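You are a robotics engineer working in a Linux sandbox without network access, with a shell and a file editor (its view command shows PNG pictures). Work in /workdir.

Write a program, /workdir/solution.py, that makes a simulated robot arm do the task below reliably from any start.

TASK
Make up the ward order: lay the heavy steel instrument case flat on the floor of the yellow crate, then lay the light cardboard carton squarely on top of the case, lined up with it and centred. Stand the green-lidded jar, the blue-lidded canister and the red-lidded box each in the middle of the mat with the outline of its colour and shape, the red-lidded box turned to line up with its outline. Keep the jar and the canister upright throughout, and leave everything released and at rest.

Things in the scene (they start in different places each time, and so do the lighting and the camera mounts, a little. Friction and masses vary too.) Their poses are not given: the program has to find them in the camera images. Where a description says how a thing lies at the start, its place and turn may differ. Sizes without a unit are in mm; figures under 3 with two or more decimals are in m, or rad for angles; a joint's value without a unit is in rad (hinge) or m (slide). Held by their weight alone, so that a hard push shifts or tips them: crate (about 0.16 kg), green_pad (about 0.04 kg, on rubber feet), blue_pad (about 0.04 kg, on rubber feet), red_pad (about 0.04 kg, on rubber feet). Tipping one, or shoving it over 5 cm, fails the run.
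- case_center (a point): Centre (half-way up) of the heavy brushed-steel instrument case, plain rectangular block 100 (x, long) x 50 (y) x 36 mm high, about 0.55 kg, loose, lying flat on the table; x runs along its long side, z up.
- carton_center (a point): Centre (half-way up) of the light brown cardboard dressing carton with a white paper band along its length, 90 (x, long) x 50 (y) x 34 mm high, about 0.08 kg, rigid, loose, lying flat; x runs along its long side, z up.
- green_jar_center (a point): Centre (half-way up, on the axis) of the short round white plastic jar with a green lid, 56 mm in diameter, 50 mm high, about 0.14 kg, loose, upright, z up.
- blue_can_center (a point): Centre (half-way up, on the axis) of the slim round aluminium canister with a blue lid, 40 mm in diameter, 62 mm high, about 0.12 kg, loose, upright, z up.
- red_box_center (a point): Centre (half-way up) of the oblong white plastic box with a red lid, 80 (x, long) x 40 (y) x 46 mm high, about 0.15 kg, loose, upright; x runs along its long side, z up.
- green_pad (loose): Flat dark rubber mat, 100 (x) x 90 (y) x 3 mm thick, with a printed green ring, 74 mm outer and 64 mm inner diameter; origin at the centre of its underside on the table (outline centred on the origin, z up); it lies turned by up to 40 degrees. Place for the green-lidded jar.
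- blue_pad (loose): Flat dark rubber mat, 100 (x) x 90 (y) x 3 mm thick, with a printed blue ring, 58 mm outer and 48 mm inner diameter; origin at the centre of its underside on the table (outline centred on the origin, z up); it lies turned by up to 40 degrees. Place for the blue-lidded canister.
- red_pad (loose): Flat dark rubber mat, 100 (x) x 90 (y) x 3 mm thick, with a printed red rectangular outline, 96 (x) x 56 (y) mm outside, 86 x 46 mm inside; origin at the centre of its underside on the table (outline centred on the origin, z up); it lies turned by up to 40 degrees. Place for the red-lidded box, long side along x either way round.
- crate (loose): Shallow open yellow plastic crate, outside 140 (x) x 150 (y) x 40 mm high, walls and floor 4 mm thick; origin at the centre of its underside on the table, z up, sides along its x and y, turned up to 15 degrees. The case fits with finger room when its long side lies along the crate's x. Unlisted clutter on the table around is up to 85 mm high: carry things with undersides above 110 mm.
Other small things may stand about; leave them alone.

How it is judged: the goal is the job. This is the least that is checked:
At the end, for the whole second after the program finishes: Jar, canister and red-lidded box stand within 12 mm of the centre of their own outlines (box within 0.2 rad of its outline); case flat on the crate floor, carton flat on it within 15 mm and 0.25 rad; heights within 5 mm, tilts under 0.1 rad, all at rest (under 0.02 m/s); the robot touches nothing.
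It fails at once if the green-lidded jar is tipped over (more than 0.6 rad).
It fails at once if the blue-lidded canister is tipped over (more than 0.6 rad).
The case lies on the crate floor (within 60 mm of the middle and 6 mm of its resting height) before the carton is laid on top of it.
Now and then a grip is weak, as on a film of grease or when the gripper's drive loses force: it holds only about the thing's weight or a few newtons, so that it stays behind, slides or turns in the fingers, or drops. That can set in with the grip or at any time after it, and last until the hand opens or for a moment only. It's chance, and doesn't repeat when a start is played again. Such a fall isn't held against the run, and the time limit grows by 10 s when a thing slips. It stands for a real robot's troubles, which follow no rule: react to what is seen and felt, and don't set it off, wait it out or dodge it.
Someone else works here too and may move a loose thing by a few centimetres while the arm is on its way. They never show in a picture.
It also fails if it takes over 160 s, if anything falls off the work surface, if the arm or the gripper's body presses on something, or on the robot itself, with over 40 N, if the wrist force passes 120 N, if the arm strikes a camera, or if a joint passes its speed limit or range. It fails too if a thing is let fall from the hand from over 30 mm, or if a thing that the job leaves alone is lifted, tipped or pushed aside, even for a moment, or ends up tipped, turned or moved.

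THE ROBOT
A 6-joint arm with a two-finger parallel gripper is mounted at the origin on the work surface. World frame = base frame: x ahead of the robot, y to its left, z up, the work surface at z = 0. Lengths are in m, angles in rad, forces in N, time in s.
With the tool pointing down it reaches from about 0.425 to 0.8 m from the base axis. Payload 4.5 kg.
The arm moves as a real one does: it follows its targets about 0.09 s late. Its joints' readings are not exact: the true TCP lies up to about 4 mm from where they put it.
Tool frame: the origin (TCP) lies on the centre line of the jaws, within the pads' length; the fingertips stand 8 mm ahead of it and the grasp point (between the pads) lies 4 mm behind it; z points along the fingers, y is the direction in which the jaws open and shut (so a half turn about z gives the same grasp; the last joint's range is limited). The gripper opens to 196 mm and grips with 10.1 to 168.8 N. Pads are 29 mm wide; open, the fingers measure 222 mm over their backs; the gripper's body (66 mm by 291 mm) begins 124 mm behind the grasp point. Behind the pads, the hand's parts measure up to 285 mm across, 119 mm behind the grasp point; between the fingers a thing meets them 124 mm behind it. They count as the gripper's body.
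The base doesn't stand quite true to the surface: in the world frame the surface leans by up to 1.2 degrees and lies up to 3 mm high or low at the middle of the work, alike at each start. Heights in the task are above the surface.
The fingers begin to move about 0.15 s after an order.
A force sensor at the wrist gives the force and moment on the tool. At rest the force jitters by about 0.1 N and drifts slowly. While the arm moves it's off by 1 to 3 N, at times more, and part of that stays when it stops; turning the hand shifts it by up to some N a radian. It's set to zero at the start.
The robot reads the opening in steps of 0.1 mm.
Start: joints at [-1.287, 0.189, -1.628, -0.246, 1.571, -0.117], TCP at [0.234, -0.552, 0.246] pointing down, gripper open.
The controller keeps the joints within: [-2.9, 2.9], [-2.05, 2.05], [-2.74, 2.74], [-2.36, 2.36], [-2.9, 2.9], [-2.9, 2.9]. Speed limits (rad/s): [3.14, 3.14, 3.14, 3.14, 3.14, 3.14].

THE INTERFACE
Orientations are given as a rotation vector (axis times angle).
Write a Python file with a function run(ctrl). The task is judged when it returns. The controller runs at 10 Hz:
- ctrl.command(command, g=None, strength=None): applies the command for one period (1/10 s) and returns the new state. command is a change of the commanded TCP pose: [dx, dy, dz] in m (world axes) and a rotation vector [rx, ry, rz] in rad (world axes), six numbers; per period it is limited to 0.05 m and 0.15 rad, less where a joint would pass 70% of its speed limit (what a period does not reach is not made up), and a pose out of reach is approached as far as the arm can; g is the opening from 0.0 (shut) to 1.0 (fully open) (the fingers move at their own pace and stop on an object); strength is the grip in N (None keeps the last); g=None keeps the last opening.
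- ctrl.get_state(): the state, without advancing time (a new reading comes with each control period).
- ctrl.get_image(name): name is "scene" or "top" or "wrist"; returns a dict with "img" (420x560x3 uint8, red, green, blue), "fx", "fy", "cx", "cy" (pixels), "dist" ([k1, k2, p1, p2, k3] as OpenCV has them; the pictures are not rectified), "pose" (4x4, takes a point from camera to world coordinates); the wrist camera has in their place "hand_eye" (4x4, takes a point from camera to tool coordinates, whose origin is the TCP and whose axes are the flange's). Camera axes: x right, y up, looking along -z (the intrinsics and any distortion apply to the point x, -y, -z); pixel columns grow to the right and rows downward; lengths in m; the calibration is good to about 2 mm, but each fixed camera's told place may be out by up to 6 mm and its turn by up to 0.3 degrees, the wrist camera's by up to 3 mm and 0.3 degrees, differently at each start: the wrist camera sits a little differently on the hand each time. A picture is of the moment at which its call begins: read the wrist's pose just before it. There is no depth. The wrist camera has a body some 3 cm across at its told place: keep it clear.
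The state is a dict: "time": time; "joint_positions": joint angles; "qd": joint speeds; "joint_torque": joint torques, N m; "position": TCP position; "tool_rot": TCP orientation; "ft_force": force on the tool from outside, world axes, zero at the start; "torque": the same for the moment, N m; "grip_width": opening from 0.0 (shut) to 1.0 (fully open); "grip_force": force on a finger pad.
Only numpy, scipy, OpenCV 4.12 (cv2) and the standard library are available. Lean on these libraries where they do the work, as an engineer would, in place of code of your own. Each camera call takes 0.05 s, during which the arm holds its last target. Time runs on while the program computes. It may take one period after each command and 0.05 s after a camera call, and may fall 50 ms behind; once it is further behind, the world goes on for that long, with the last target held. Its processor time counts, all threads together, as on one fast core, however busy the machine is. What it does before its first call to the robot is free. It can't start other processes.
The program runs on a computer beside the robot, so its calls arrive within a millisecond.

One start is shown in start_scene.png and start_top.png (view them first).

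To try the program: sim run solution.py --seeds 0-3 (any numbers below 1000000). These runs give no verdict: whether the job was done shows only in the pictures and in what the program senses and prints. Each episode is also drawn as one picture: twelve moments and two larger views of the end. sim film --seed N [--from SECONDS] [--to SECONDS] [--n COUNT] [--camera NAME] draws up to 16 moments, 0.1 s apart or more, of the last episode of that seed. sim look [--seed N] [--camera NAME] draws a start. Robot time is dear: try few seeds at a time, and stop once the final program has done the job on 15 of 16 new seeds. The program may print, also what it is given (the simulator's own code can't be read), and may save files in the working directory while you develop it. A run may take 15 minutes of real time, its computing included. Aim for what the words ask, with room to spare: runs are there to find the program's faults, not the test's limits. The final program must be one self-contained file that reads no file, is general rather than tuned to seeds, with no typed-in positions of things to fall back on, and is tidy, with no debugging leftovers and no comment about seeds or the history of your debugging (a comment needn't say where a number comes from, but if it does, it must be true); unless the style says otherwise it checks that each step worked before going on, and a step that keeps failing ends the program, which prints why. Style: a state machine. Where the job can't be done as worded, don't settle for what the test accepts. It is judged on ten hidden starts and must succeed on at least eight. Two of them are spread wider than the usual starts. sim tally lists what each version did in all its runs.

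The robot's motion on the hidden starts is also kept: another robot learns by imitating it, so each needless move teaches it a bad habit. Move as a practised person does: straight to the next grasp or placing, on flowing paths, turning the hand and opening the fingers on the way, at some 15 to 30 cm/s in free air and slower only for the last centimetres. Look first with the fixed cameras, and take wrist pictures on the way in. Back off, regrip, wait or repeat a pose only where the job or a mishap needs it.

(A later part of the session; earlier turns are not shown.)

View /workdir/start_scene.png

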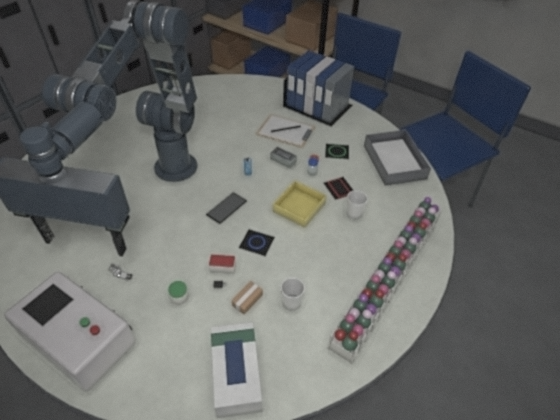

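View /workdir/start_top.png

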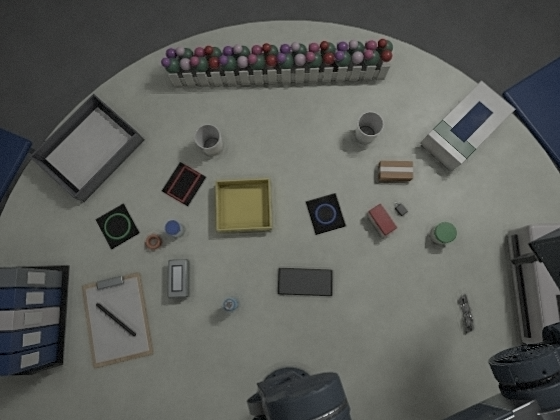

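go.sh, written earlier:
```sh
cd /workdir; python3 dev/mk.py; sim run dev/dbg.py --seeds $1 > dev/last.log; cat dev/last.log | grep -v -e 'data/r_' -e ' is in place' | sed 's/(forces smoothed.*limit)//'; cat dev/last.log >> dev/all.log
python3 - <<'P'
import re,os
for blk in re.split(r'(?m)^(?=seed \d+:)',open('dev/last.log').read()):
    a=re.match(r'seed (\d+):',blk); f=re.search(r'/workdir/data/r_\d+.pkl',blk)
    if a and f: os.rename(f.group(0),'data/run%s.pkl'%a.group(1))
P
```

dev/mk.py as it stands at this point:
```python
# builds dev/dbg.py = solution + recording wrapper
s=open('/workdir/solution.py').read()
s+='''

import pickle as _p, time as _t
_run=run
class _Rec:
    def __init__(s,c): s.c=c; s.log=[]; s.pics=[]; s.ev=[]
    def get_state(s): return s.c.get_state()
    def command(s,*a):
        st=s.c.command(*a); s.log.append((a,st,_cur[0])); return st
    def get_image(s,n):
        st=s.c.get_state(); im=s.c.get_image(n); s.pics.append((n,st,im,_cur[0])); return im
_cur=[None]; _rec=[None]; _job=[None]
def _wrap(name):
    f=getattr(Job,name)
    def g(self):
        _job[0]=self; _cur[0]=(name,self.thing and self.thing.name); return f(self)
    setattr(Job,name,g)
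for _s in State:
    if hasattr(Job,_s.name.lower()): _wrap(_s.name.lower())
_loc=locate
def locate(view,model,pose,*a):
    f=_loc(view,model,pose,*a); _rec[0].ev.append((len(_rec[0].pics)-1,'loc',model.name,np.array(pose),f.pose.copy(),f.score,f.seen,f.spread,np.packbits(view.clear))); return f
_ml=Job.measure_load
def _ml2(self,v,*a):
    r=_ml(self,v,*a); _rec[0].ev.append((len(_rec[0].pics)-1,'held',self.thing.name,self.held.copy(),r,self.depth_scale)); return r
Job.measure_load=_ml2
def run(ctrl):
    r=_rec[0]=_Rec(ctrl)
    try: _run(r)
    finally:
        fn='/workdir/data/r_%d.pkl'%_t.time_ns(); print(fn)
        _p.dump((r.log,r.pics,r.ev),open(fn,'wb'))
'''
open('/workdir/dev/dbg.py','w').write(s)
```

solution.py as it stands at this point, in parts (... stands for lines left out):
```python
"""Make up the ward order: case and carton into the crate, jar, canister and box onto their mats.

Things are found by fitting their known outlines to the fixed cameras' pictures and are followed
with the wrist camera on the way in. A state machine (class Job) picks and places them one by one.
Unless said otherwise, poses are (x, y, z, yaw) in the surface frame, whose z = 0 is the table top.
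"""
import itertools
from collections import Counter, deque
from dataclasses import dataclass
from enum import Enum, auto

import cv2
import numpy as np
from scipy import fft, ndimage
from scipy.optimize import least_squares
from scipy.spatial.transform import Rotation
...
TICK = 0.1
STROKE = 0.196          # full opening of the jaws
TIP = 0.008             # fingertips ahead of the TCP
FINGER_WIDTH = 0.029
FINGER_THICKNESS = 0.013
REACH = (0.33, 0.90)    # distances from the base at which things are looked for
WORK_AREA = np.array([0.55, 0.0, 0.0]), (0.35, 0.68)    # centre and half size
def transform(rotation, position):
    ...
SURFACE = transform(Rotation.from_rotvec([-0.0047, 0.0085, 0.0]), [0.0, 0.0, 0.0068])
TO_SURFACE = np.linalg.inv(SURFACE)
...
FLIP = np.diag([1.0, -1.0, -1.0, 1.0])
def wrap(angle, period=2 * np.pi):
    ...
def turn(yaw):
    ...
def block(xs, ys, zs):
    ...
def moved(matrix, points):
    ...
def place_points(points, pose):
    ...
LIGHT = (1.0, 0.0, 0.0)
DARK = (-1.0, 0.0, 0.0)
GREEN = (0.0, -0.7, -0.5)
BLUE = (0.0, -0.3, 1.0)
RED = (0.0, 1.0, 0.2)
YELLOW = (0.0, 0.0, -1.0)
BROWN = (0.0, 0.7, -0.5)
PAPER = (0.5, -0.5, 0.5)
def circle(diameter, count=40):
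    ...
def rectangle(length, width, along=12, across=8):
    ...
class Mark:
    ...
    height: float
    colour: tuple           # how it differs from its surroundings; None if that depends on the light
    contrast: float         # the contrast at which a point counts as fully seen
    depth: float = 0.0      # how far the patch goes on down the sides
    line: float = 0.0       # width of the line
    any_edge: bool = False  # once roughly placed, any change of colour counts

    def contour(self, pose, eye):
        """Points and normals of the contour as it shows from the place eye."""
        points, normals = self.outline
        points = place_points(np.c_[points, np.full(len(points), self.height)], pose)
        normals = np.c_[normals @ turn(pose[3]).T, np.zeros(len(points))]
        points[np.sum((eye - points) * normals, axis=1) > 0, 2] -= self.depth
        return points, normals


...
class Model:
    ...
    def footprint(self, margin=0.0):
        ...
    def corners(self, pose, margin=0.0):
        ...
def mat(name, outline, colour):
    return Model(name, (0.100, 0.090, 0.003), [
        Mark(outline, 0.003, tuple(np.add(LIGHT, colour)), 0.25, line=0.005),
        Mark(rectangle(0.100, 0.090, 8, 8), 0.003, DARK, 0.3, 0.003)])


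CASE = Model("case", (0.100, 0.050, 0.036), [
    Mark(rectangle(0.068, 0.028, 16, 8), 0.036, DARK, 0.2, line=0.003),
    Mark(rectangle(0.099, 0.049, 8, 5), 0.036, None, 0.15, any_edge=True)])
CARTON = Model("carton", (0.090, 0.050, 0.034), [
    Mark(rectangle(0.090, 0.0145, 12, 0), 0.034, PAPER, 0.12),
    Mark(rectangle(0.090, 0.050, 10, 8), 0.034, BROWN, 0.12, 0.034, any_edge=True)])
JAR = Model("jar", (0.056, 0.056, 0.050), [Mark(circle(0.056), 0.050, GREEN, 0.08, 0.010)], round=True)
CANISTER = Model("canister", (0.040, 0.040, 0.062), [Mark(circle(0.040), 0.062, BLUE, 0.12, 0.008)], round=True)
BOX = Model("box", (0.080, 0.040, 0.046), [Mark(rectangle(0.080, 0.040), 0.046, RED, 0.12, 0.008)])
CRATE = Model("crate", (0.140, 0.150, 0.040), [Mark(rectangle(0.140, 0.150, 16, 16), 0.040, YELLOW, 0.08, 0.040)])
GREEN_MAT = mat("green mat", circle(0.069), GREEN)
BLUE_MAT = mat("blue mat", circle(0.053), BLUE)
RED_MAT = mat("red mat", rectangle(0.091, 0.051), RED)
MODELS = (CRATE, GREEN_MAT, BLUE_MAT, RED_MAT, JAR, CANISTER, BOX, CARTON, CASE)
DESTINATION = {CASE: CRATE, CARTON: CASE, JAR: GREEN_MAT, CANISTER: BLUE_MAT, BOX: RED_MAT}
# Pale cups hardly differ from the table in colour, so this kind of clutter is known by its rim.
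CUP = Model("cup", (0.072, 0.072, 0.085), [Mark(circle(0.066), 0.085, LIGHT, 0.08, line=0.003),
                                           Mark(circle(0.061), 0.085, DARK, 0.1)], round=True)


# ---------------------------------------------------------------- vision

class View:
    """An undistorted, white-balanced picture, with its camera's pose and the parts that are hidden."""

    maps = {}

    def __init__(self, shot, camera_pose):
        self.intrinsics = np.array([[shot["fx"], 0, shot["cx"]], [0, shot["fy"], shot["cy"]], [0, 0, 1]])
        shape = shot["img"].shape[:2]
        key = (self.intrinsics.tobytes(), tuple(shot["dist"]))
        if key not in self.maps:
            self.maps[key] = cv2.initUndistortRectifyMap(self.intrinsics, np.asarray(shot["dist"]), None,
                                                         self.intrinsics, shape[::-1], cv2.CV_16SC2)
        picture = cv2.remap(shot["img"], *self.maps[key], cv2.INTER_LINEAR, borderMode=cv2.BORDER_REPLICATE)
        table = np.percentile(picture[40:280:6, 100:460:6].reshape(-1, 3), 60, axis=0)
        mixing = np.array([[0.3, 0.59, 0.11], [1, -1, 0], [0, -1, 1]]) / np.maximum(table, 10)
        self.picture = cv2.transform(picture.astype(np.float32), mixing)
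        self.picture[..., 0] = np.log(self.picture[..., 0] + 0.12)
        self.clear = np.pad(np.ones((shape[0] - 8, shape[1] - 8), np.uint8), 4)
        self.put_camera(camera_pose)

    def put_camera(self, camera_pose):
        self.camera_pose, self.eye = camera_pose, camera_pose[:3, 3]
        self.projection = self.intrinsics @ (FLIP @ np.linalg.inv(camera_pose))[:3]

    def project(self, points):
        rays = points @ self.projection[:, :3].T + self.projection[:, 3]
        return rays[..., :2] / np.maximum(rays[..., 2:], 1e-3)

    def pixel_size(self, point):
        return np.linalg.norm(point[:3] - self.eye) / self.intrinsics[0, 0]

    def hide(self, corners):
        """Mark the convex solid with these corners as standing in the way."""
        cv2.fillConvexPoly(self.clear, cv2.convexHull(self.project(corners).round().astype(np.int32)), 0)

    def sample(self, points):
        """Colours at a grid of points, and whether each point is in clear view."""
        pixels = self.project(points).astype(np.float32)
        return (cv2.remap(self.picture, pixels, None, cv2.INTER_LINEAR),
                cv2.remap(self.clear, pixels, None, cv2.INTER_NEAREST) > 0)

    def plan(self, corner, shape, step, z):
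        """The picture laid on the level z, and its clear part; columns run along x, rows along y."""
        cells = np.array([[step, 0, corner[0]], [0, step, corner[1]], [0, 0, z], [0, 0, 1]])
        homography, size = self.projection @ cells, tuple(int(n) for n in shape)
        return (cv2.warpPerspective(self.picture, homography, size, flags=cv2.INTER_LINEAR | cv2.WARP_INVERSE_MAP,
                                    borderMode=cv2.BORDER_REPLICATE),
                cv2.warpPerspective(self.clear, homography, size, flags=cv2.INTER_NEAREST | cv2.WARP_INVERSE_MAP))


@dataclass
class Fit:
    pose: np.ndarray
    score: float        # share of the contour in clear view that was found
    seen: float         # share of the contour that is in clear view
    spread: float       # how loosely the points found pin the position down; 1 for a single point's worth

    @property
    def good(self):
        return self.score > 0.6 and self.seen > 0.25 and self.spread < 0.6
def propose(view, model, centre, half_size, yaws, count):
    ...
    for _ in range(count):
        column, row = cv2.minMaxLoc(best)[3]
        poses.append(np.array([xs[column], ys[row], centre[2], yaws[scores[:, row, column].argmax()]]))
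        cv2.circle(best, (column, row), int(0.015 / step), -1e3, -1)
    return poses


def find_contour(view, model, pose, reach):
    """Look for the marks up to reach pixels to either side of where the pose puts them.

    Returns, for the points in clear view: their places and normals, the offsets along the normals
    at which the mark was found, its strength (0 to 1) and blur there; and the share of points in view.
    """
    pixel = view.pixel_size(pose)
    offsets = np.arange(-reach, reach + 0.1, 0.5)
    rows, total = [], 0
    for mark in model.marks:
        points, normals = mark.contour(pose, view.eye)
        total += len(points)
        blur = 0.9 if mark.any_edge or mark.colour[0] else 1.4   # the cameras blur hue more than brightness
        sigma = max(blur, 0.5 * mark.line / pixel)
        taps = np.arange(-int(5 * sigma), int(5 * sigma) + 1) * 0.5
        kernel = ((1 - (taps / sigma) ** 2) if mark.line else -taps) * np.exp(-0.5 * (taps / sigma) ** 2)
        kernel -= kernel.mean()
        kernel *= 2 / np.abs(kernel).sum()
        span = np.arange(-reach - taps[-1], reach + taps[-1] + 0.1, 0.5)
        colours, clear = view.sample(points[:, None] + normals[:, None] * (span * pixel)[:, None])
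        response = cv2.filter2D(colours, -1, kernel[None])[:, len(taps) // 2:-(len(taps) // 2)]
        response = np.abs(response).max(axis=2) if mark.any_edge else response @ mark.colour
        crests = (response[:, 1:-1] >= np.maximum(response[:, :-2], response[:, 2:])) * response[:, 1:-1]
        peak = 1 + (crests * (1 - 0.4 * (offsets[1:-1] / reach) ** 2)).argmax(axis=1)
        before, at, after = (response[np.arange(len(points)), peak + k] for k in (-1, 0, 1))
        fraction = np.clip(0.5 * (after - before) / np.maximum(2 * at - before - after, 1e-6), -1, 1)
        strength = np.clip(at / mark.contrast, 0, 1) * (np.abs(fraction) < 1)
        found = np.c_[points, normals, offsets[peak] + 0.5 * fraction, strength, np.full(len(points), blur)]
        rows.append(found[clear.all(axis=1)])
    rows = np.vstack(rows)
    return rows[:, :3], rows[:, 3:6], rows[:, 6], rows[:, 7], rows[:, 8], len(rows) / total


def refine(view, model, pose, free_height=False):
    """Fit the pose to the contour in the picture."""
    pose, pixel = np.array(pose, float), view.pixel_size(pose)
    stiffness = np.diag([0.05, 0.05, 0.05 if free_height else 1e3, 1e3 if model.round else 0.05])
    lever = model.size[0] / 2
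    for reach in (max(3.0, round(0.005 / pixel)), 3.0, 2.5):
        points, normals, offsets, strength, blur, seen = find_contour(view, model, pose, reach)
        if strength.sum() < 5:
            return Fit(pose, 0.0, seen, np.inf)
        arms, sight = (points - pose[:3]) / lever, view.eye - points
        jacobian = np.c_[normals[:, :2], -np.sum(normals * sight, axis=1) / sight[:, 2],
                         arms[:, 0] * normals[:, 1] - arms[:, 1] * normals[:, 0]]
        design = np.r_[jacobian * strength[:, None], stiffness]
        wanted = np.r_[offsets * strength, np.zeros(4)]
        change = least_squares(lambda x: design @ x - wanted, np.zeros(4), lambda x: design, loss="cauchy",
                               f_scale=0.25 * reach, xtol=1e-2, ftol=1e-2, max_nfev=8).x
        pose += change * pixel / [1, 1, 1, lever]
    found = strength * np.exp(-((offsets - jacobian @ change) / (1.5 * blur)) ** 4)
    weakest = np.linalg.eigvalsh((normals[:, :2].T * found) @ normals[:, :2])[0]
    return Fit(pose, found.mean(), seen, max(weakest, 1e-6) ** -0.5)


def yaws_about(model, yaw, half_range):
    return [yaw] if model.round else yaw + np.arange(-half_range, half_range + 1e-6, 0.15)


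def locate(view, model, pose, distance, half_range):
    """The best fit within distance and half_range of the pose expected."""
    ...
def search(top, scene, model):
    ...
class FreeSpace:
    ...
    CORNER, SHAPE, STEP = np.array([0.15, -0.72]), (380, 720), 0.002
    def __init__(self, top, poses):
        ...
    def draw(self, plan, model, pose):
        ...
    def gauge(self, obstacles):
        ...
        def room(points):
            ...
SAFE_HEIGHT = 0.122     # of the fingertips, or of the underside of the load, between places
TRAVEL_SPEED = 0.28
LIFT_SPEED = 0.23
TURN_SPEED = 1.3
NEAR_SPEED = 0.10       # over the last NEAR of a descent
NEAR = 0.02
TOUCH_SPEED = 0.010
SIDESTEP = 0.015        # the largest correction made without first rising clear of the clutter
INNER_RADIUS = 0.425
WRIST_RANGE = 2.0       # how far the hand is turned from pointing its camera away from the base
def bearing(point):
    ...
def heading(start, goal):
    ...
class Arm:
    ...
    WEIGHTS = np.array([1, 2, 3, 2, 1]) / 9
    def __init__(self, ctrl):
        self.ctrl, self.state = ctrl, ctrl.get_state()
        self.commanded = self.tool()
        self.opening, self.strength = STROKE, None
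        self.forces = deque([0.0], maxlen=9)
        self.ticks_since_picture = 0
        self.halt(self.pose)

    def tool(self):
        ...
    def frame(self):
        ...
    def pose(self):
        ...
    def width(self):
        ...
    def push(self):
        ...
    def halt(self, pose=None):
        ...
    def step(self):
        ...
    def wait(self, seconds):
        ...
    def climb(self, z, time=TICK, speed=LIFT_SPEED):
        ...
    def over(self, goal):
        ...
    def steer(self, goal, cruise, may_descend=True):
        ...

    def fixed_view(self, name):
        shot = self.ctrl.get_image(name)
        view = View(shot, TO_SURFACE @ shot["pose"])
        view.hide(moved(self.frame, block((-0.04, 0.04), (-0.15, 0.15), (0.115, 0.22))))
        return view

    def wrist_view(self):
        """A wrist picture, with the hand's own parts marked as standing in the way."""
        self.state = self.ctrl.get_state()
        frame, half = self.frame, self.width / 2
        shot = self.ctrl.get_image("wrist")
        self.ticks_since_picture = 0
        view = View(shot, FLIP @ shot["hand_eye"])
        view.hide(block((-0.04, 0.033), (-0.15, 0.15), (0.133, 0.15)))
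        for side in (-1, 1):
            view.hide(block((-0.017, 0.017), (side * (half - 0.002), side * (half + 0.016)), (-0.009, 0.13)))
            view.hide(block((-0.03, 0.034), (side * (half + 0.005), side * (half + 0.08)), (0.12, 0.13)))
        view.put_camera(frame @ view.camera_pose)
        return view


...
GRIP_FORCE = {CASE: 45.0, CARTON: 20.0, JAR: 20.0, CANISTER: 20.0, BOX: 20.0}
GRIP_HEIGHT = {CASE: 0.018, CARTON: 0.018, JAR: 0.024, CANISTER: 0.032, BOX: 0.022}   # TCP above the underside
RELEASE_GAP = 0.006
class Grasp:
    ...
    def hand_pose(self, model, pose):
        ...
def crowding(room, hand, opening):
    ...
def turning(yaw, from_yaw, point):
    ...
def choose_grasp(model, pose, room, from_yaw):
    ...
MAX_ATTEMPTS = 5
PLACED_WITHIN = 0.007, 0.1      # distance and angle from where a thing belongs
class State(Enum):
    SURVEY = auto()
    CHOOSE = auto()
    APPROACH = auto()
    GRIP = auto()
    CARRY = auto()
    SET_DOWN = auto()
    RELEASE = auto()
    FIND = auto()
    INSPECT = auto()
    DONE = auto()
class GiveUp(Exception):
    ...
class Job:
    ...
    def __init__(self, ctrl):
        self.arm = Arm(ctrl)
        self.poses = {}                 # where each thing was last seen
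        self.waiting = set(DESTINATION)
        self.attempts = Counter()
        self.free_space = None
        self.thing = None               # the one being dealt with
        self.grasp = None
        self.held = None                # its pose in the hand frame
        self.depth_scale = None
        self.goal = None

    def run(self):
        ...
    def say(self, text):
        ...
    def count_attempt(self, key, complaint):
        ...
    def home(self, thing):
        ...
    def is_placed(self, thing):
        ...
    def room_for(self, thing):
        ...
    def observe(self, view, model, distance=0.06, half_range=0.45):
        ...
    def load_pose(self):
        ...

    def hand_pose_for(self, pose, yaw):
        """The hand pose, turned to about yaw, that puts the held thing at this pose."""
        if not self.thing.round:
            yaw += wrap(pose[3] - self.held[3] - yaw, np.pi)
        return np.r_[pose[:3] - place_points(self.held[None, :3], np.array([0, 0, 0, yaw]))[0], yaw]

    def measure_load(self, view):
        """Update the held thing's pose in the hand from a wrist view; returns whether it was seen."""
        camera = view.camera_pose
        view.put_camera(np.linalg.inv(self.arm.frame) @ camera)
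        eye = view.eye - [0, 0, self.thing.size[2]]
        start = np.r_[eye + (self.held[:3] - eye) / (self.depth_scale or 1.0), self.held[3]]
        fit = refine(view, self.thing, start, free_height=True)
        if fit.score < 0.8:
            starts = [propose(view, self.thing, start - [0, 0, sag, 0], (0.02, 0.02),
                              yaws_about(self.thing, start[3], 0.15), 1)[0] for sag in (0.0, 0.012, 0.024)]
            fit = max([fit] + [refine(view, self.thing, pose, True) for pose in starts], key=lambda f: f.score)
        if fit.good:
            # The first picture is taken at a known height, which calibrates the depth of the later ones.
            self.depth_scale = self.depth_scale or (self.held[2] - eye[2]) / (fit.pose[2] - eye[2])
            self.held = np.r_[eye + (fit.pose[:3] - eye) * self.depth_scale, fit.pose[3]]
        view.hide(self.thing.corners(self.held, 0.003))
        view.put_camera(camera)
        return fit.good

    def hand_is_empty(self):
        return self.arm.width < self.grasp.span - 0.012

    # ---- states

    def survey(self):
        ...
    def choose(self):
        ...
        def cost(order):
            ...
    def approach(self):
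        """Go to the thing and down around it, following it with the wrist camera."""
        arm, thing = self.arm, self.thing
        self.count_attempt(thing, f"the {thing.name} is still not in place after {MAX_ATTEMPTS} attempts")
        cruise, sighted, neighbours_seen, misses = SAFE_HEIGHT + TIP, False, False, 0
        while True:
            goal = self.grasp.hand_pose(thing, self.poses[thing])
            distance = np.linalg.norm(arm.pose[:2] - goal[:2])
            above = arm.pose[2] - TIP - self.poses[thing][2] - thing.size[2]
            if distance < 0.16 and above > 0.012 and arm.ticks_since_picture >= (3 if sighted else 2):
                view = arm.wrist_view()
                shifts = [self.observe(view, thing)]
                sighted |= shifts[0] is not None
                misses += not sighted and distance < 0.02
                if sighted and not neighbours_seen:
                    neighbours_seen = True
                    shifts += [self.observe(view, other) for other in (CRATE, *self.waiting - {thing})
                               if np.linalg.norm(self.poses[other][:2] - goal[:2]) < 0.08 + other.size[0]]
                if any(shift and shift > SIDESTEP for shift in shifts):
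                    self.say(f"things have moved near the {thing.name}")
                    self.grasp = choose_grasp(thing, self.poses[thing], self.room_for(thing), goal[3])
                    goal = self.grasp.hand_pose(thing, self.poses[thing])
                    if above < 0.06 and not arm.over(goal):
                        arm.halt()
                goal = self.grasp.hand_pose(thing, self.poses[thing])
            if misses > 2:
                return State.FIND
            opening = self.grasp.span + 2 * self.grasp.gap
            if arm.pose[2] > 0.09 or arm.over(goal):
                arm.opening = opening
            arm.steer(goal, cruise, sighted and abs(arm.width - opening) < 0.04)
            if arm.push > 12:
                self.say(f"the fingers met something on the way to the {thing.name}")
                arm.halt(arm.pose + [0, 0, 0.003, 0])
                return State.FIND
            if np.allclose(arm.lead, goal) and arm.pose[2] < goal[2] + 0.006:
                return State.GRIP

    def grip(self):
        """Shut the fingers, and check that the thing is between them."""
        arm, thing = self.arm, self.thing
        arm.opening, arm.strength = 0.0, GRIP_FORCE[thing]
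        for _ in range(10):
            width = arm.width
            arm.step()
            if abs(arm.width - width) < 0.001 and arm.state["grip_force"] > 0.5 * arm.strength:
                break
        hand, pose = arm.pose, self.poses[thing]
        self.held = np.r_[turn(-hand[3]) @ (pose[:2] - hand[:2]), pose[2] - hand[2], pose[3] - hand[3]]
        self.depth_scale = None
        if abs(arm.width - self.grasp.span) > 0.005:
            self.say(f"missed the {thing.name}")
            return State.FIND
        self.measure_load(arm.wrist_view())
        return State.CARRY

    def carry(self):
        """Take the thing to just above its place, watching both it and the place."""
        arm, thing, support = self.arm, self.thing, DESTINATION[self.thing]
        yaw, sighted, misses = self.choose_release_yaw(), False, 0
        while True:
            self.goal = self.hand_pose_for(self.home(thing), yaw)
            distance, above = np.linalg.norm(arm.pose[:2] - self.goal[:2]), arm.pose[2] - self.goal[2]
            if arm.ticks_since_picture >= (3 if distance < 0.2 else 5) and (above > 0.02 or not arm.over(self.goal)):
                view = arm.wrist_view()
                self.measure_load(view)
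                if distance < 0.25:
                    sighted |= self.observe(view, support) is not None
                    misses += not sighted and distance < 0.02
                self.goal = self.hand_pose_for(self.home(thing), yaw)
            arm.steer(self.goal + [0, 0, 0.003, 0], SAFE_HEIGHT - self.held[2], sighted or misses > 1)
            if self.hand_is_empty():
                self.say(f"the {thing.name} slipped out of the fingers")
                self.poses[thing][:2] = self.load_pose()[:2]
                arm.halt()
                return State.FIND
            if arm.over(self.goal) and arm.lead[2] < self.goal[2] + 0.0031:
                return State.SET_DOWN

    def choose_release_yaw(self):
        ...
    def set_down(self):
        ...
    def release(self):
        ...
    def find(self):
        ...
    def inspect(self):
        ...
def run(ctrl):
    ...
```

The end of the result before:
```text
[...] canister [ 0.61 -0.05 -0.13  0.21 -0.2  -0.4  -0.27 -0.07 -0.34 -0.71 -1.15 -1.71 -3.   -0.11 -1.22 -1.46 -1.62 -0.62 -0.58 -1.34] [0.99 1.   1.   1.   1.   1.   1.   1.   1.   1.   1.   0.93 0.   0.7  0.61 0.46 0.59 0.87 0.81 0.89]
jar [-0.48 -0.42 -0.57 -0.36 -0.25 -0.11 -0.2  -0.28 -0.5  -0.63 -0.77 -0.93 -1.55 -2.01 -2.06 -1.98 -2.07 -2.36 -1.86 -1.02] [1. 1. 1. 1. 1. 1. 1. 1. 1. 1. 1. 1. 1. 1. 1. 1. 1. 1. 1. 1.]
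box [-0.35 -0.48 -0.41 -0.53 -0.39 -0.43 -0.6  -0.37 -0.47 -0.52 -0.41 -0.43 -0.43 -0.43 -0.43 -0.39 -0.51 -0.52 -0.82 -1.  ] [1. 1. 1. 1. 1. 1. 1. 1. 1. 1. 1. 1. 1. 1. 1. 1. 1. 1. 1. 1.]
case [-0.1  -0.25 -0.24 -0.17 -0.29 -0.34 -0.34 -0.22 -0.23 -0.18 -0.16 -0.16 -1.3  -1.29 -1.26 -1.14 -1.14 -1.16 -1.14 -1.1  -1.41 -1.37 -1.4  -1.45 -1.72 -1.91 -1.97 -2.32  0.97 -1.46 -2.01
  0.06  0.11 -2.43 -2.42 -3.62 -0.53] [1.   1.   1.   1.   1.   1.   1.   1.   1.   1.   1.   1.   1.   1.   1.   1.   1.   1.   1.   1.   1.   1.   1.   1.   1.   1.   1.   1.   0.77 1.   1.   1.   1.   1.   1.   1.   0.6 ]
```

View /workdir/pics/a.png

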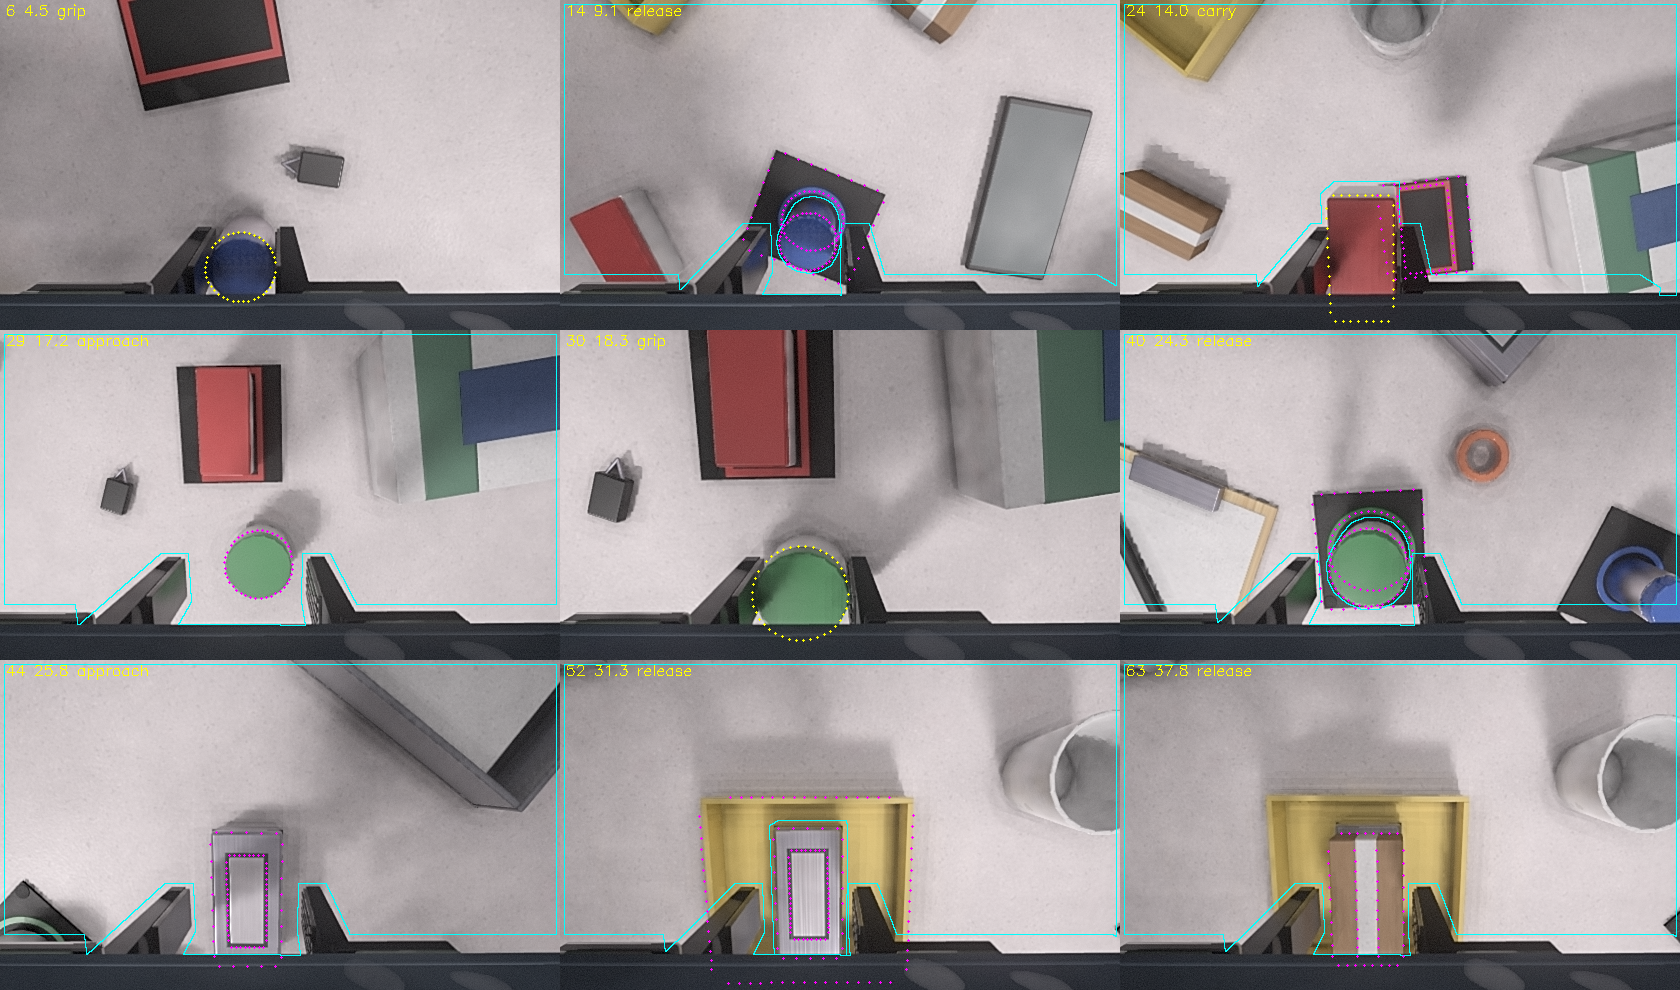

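```bash
cd /workdir; cat > dev/ed.py <<'E'
class Ed:
    def __init__(s): s.t=open('/workdir/solution.py').read()
    def rep(s,a,b):
        assert s.t.count(a)==1,(s.t.count(a),a); s.t=s.t.replace(a,b)
    def block(s,a,b,new):
        i=s.t.index(a); j=s.t.index(b,i+1); s.t=s.t[:i]+new+s.t[j:]
    def save(s): open('/workdir/solution.py','w').write(s.t)
E
python3 - <<'E'
import sys; sys.path.insert(0,'dev')
from ed import Ed
e=Ed()
e.rep('def contour(self, pose, eye):','def contour(self, pose, eye, scale=1.0):')
e.rep('np.c_[points, np.full(len(points), self.height)]','np.c_[points * scale, np.full(len(points), self.height)]')
e.rep('Mark(circle(0.056)','Mark(circle(0.0545, 48)');e.rep('Mark(circle(0.040)','Mark(circle(0.039, 48)');e.rep('Mark(rectangle(0.080, 0.040)','Mark(rectangle(0.079, 0.039)')
e.rep('Mark(rectangle(0.099, 0.049, 8, 5)','Mark(rectangle(0.098, 0.048, 8, 5)')
e.rep('def find_contour(view, model, pose, reach):','def find_contour(view, model, pose, scale, reach):')
e.rep('mark.contour(pose, view.eye)\n        total','mark.contour(pose, view.eye, scale)\n        total')
e.rep('''    pose: np.ndarray
    score''','''    pose: np.ndarray
    scale: float        # apparent size, which takes up errors in the camera's height and focal length
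    score''')
e.block('def refine(','def yaws_about','''# How firmly a fit holds on to its starting x, y, z, yaw and scale, against a contour point's weight of 1.
ON_ITS_LEVEL = np.array([0.05, 0.05, 1e3, 0.05, 1.2])
IN_THE_HAND = np.array([1e3, 0.5, 0.05, 0.5, 1e3])


def refine(view, model, pose, stiffness=ON_ITS_LEVEL, scale=1.0):
    """Fit the pose to the contour in the picture."""
    pose, pixel, lever = np.array(pose, float), view.pixel_size(pose), model.size[0] / 2
    prior, total = np.diag(np.maximum(stiffness, [0, 0, 0, 1e3 * model.round, 0])), np.zeros(5)
    for reach in (max(3.0, round(0.005 / pixel)), 3.0, 2.5):
        points, normals, offsets, strength, blur, seen = find_contour(view, model, pose, scale, reach)
        if strength.sum() < 4:
            return Fit(pose, scale, 0.0, seen, np.inf)
        arms, sight = (points - pose[:3]) / lever, view.eye - points
        jacobian = np.c_[normals[:, :2], -np.sum(normals * sight, axis=1) / sight[:, 2],
                         arms[:, 0] * normals[:, 1] - arms[:, 1] * normals[:, 0], np.sum(arms * normals, axis=1)]
        design, wanted = np.r_[jacobian * strength[:, None], prior], np.r_[offsets * strength, -prior @ total]
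        change = least_squares(lambda x: design @ x - wanted, np.zeros(5), lambda x: design, loss="cauchy",
                               f_scale=0.3 * reach, xtol=1e-2, ftol=1e-3, max_nfev=10, x_scale="jac").x
        total += change
        pose += change[:4] * pixel / [1, 1, 1, lever]
        scale += change[4] * pixel / lever
    found = strength * np.exp(-((offsets - jacobian @ change) / (1.5 * blur)) ** 4)
    weakest = np.linalg.eigvalsh((normals[:, :2].T * found) @ normals[:, :2])[0]
    return Fit(pose, scale, found.mean() * (abs(scale - 1) < 0.15), seen, max(weakest, 1e-6) ** -0.5)


''')
e.save()
E
cat > dev/t5.py <<'E'
import sys,pickle; sys.path.insert(0,'/workdir')
from solution import *
np.set_printoptions(precision=1,suppress=True,linewidth=190)
M={m.name:m for m in MODELS};K=np.array([1000,1000,1000,57.3])
for r in sys.argv[1:]:
    log,pics,ev=pickle.load(open(f'/workdir/data/run{r}.pkl','rb'))
    for e in ev:
        n,s,shot,c=pics[e[0]]; m=M[e[2]]
        class C:
            get_state=lambda _:s; get_image=lambda _,n:shot
        if n!='wrist': continue
        a=Arm(C()); v=a.wrist_view()
        if e[1]=='held':
            v.put_camera(FLIP@shot['hand_eye'])
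            if c[0]=='grip': ref=f=refine(v,m,np.r_[e[3][:2],-GRIP_HEIGHT[m],e[3][3]],np.array([.3,.3,1e3,.3,2.5])); print('\nREF',m.name,f.pose*K,'%.3f %.2f %.2f %.2f'%(f.scale,f.score,f.seen,f.spread))
            else: f=refine(v,m,ref.pose,IN_THE_HAND,ref.scale); print('%.1f(%.2f)'%((f.pose-ref.pose)[2]*1000,f.score),end=' ')
        elif c[0]!='carry' and e[5]>.55 and m.round:
            f=locate(v,m,e[3],.06,.45); print('\n   ',c[0],m.name,f.pose*K,'%.3f %.2f %.2f'%(f.scale,f.score,f.seen),end='')
E
python3 dev/t5.py 3 4
```

```text

    approach jar [ 547. -295.   -0.    0.] 1.004 1.00 0.42
    approach jar [ 546.5 -294.3   -0.     0. ] 0.991 1.00 0.52
    approach jar [ 545.6 -294.4   -0.    -0. ] 0.993 1.00 1.00
REF jar [ -0.3  -0.5 -24.   67. ] 0.999 0.95 0.25 0.72
-0.0(0.92) 2.9(0.97) 1.5(0.96) 1.7(0.99) 0.2(1.00) 
    release jar [ 440.1 -362.9    3.     0. ] 1.018 0.92 0.98
REF case [  0.2   0.2 -18.    0.2] 0.998 0.94 0.47 0.29
0.0(0.92) 0.1(0.90) 0.2(0.92) 0.2(0.93) -0.1(0.87) 
    approach canister [ 390.5 -167.6   -0.     0. ] 0.969 1.00 0.71
    approach canister [ 390.6 -168.    -0.    -0. ] 0.978 1.00 1.00
REF canister [ -1.2   2.2 -32.    3.5] 0.999 0.96 0.21 0.88
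-0.7(0.97) -1.3(0.81) -1.9(0.90) -0.9(0.87) 0.6(0.92) -5.2(0.80) 
    release canister [411.  138.4   3.    0. ] 1.001 0.93 0.90
REF box [  0.5  -0.4 -22.    0.3] 1.001 1.00 0.30 0.50
0.3(1.00) 0.2(1.00) -0.1(1.00) -1.2(1.00) -2.6(1.00) -1.4(1.00) -0.0(0.92) 0.5(1.00) 
REF carton [  0.4   0.1 -18.   -0.2] 0.985 0.99 0.50 0.36
-0.6(0.94) -0.1(0.95) -0.1(0.94) -0.8(0.94) -1.3(0.94) 
    approach canister [ 494.3 -219.8   -0.    -0. ] 0.989 1.00 0.25
    approach canister [ 494.4 -220.2   -0.     0. ] 0.955 1.00 0.81
    approach canister [ 494.6 -220.    -0.     0. ] 0.960 1.00 1.00
REF canister [ -0.9  -1.  -32.   67. ] 0.999 0.58 0.21 1.28
3.3(0.63) 5.9(0.63) 2.8(0.70) 3.9(0.73) 3.7(0.73) 4.7(0.76) -1.7(0.82) 
    release canister [458.2 117.8   3.   10. ] 0.998 0.85 0.90
REF box [  0.3  -0.7 -22.   -0.2] 0.998 1.00 0.30 0.50
1.0(1.00) 1.4(1.00) 1.7(1.00) 2.2(0.99) 2.4(0.99) 3.2(0.83) 1.8(0.98) 
    approach jar [ 492.2 -427.3   -0.     0. ] 1.008 1.00 0.29
    approach jar [ 494.9 -426.4   -0.    -0. ] 0.976 1.00 1.00
REF jar [ -2.1   1.2 -24.  -33. ] 1.000 0.97 0.25 0.68
1.1(0.98) 1.5(0.98) 2.5(0.98) -0.8(0.79) -4.1(0.91) -4.2(0.97) -0.8(0.94) 2.1(0.99) -2.1(0.89) 
    release jar [357.6 316.4   3.   -0. ] 0.990 0.95 0.94
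REF case [  1.5  -0.4 -18.    0.6] 0.968 0.86 0.49 0.34
0.1(0.85) 0.0(0.93) -0.2(0.96) -0.0(0.96) -0.1(0.98) -0.1(0.99) 
REF carton [  0.2  -0.6 -18.  180. ] 0.982 0.98 0.50 0.36
-0.5(0.99) -0.8(0.99) -1.5(0.96) -1.5(0.96) -1.8(0.93)
```

```bash
cd /workdir; sed -i "s/v.put_camera(FLIP@shot\['hand_eye'\])/v=View(shot,FLIP@shot['hand_eye']); v.hide(block((-0.04, 0.033), (-0.15, 0.15), (0.133, 0.15)))/" dev/t5.py; python3 dev/t5.py 3 4 | grep -v -e approach -e release
```

```text

REF jar [ -0.4  -0.2 -24.   67. ] 0.997 0.84 0.69 0.28
-0.2(0.85) 2.7(0.79) 0.3(0.86) 0.6(0.87) -0.2(0.84) 
REF case [  1.2  -0.  -18.   -0.3] 0.968 0.95 0.72 0.29
-0.2(0.95) -0.1(0.96) -0.2(0.99) -0.1(0.96) -0.2(0.97) 
REF canister [ -1.    0.5 -32.    3.5] 0.998 0.71 0.71 0.31
0.0(0.71) -3.5(0.67) -3.2(0.69) -1.5(0.74) 1.6(0.69) -4.2(0.66) 
REF box [  0.6  -0.4 -22.    0.2] 0.999 0.99 0.68 0.35
-0.1(0.99) -0.1(0.98) -0.3(0.98) -1.1(1.00) -2.5(0.95) -1.1(0.87) -0.1(0.86) 0.5(0.91) 
REF carton [  0.5  -0.  -18.   -0.1] 0.982 0.97 0.70 0.36
-0.8(0.93) -0.5(0.94) -0.7(0.93) -0.6(0.92) -1.0(0.91) 
REF canister [ -0.4  -0.8 -32.   67. ] 0.962 0.58 0.73 0.34
1.0(0.57) 1.9(0.60) 0.2(0.72) 1.6(0.71) 1.8(0.73) 0.9(0.75) -1.2(0.80) 
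REF box [  1.   -0.9 -22.    0.3] 0.981 0.95 0.68 0.35
0.8(0.92) 1.2(0.89) 1.5(0.97) 2.0(0.93) 2.2(0.87) 2.5(0.81) 1.6(0.86) 
REF jar [ -2.3   0.5 -24.  -33. ] 1.003 0.76 0.67 0.29
0.7(0.77) 1.1(0.76) 1.7(0.76) -2.3(0.72) -4.7(0.77) -5.0(0.82) -3.1(0.74) 1.3(0.75) -4.7(0.88) 
REF case [  1.9  -0.5 -18.    0.2] 0.954 0.89 0.72 0.34
0.1(0.96) -0.0(0.94) -0.6(0.94) -0.5(0.95) -0.6(0.95) -0.5(0.95) 
REF carton [ -0.2  -0.7 -18.  180.1] 0.992 0.89 0.70 0.36
-0.4(0.87) -1.2(0.92) -1.8(0.92) -2.0(0.92) -2.3(0.90)
```

```bash
cd /workdir; python3 - <<'E'
import sys; sys.path.insert(0,'dev')
from ed import Ed
e=Ed()
e.rep('IN_THE_HAND = ','JUST_GRIPPED = np.array([0.5, 0.5, 1e3, 0.5, 1.2])\nIN_THE_HAND = ')
e.block('    def wrist_view(self)','# ------','''    def hand_view(self):
        """A wrist picture in the hand frame, with the gripper's body marked as standing in the way."""
        self.state = self.ctrl.get_state()
        shot = self.ctrl.get_image("wrist")
        self.ticks_since_picture = 0
        view = View(shot, FLIP @ shot["hand_eye"])
        view.hide(block((-0.04, 0.033), (-0.15, 0.15), (0.133, 0.15)))
        return view

    def wrist_view(self, hand_view=None):
        """A wrist picture in the surface frame, with the fingers marked as well."""
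        view, half = hand_view or self.hand_view(), self.width / 2
        for side in (-1, 1):
            view.hide(block((-0.017, 0.017), (side * (half - 0.002), side * (half + 0.016)), (-0.009, 0.13)))
            view.hide(block((-0.03, 0.034), (side * (half + 0.005), side * (half + 0.08)), (0.12, 0.13)))
        self.last_view = copy.copy(view)
        view.put_camera(self.frame @ view.camera_pose)
        return view

    def would_see(self, model, pose):
        """The share of a thing's top that a wrist picture taken now would show."""
        top = model.corners(pose, -0.01)[len(model.footprint()):]
        return self.last_view.sample(moved(np.linalg.inv(self.frame), top)[None])[1].mean()


''')
e.rep('import itertools\n','import copy\nimport itertools\n')
e.rep('''        self.ticks_since_picture = 0
        self.halt(self.pose)
''','''        self.ticks_since_picture, self.last_view = 0, None
        self.halt(self.pose)
        self.wrist_view()
''')
e.rep('''        self.depth_scale = None
        self.goal''','''        self.first_look = None          # its fit in the wrist picture just after gripping
        self.sag = 0.0                  # how far it has slid down since
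        self.goal''')
e.block('    def measure_load(','    def hand_is_empty','''    def measure_load(self, view):
        """Tell from a view in the hand frame how far the held thing has slid down in the fingers."""
        first = self.first_look

        def fit_from(sag):
            return refine(view, self.thing, first.pose - [0, 0, sag, 0], IN_THE_HAND, first.scale)

        fit = fit_from(self.sag)
        if fit.score < 0.8 * first.score:
            fit = max([fit] + [fit_from(sag) for sag in (-0.01, 0.01, 0.02, 0.03)], key=lambda fit: fit.score)
        sag = first.pose[2] - fit.pose[2]
        self.dbg = (sag, fit.score, first.score)
        if fit.score > 0.6 * first.score and abs(sag) > 0.007:
            self.sag = sag
            self.held[2] = first.pose[2] - max(sag, 0)
        view.hide(self.thing.corners(self.held, 0.003))

''')
e.rep('''        self.depth_scale = None
        if abs''','''        if abs''')
e.rep('''        self.measure_load(arm.wrist_view())
''','''        self.first_look, self.sag = refine(arm.hand_view(), thing, self.held, JUST_GRIPPED), 0.0
        if self.first_look.score > 0.6:
            self.held = self.first_look.pose.copy()
''')
e.rep('''                view = arm.wrist_view()
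                self.measure_load(view)
''','''                view = arm.hand_view()
                self.measure_load(view)
                view = arm.wrist_view(view)
''')
e.rep('''            if distance < 0.16 and above > 0.012 and arm.ticks_since_picture >= (3 if sighted else 2):
''','''            in_sight = distance < 0.03 or (distance < 0.16 and arm.would_see(thing, self.poses[thing]) > 0.7)
            if in_sight and above > 0.012 and arm.ticks_since_picture >= 3:
''')
e.save()
s=open('dev/mk.py').read()
s=s.replace("self.held.copy(),r,self.depth_scale","self.held.copy(),'sag %.1f sc %.2f/%.2f'%(self.dbg[0]*1000,*self.dbg[1:]),0")
open('dev/mk.py','w').write(s)
E
bash dev/go.sh 5-12
```

```text
seed 5: ran (45.39 s, 1.09 s of it while the program computed)
  peaks : {'wrist_N': 12.35, 'joint_speed': 0.45}
  printed:
     12.0 s  the canister slipped out of the fingers
     21.1 s  the box slipped out of the fingers
     44.1 s  the order is made up
seed 6: ran (41.18 s, 1.83 s of it while the program computed)
  peaks : {'wrist_N': 17.95, 'joint_speed': 0.49}
  printed:
     39.9 s  the order is made up
seed 7: ran (39.41 s, 0.91 s of it while the program computed)
  peaks : {'wrist_N': 18.64, 'joint_speed': 0.37}
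  printed:
     38.1 s  the order is made up
seed 8: ran (38.03 s, 1.23 s of it while the program computed)
  peaks : {'wrist_N': 18.69, 'joint_speed': 0.37}; upsets: ['green_jar was moved 16 mm at 3.1 s']
  printed:
     36.7 s  the order is made up
seed 9: ran (37.67 s, 0.97 s of it while the program computed)
  peaks : {'wrist_N': 11.63, 'joint_speed': 0.51}; upsets: ['green_jar was moved 22 mm at 1.9 s']
  printed:
      2.2 s  things have moved near the jar
     36.4 s  the order is made up
seed 10: ran (41.83 s, 0.53 s of it while the program computed)
  peaks : {'wrist_N': 15.15, 'joint_speed': 0.52}
  printed:
     33.3 s  the carton slipped out of the fingers
     40.5 s  the order is made up
seed 11: ran (13.27 s, 0.68 s of it while the program computed)
  peaks : {'wrist_N': 11.67, 'joint_speed': 0.3}
  printed:
     11.9 s  giving up: the canister is lost
seed 12: ran (37.94 s, 0.54 s of it while the program computed)
  peaks : {'wrist_N': 14.21, 'joint_speed': 0.35}
  printed:
     36.6 s  the order is made up
seed 5 drawn, picture: /workdir/pics/film_35_5.png
seed 6 drawn, picture: /workdir/pics/film_35_6.png
seed 7 drawn, picture: /workdir/pics/film_35_7.png
seed 8 drawn, picture: /workdir/pics/film_35_8.png
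seed 9 drawn, picture: /workdir/pics/film_35_9.png
seed 10 drawn, picture: /workdir/pics/film_35_10.png
seed 11 drawn, picture: /workdir/pics/film_35_11.png
seed 12 drawn, picture: /workdir/pics/film_35_12.png
8 run
```

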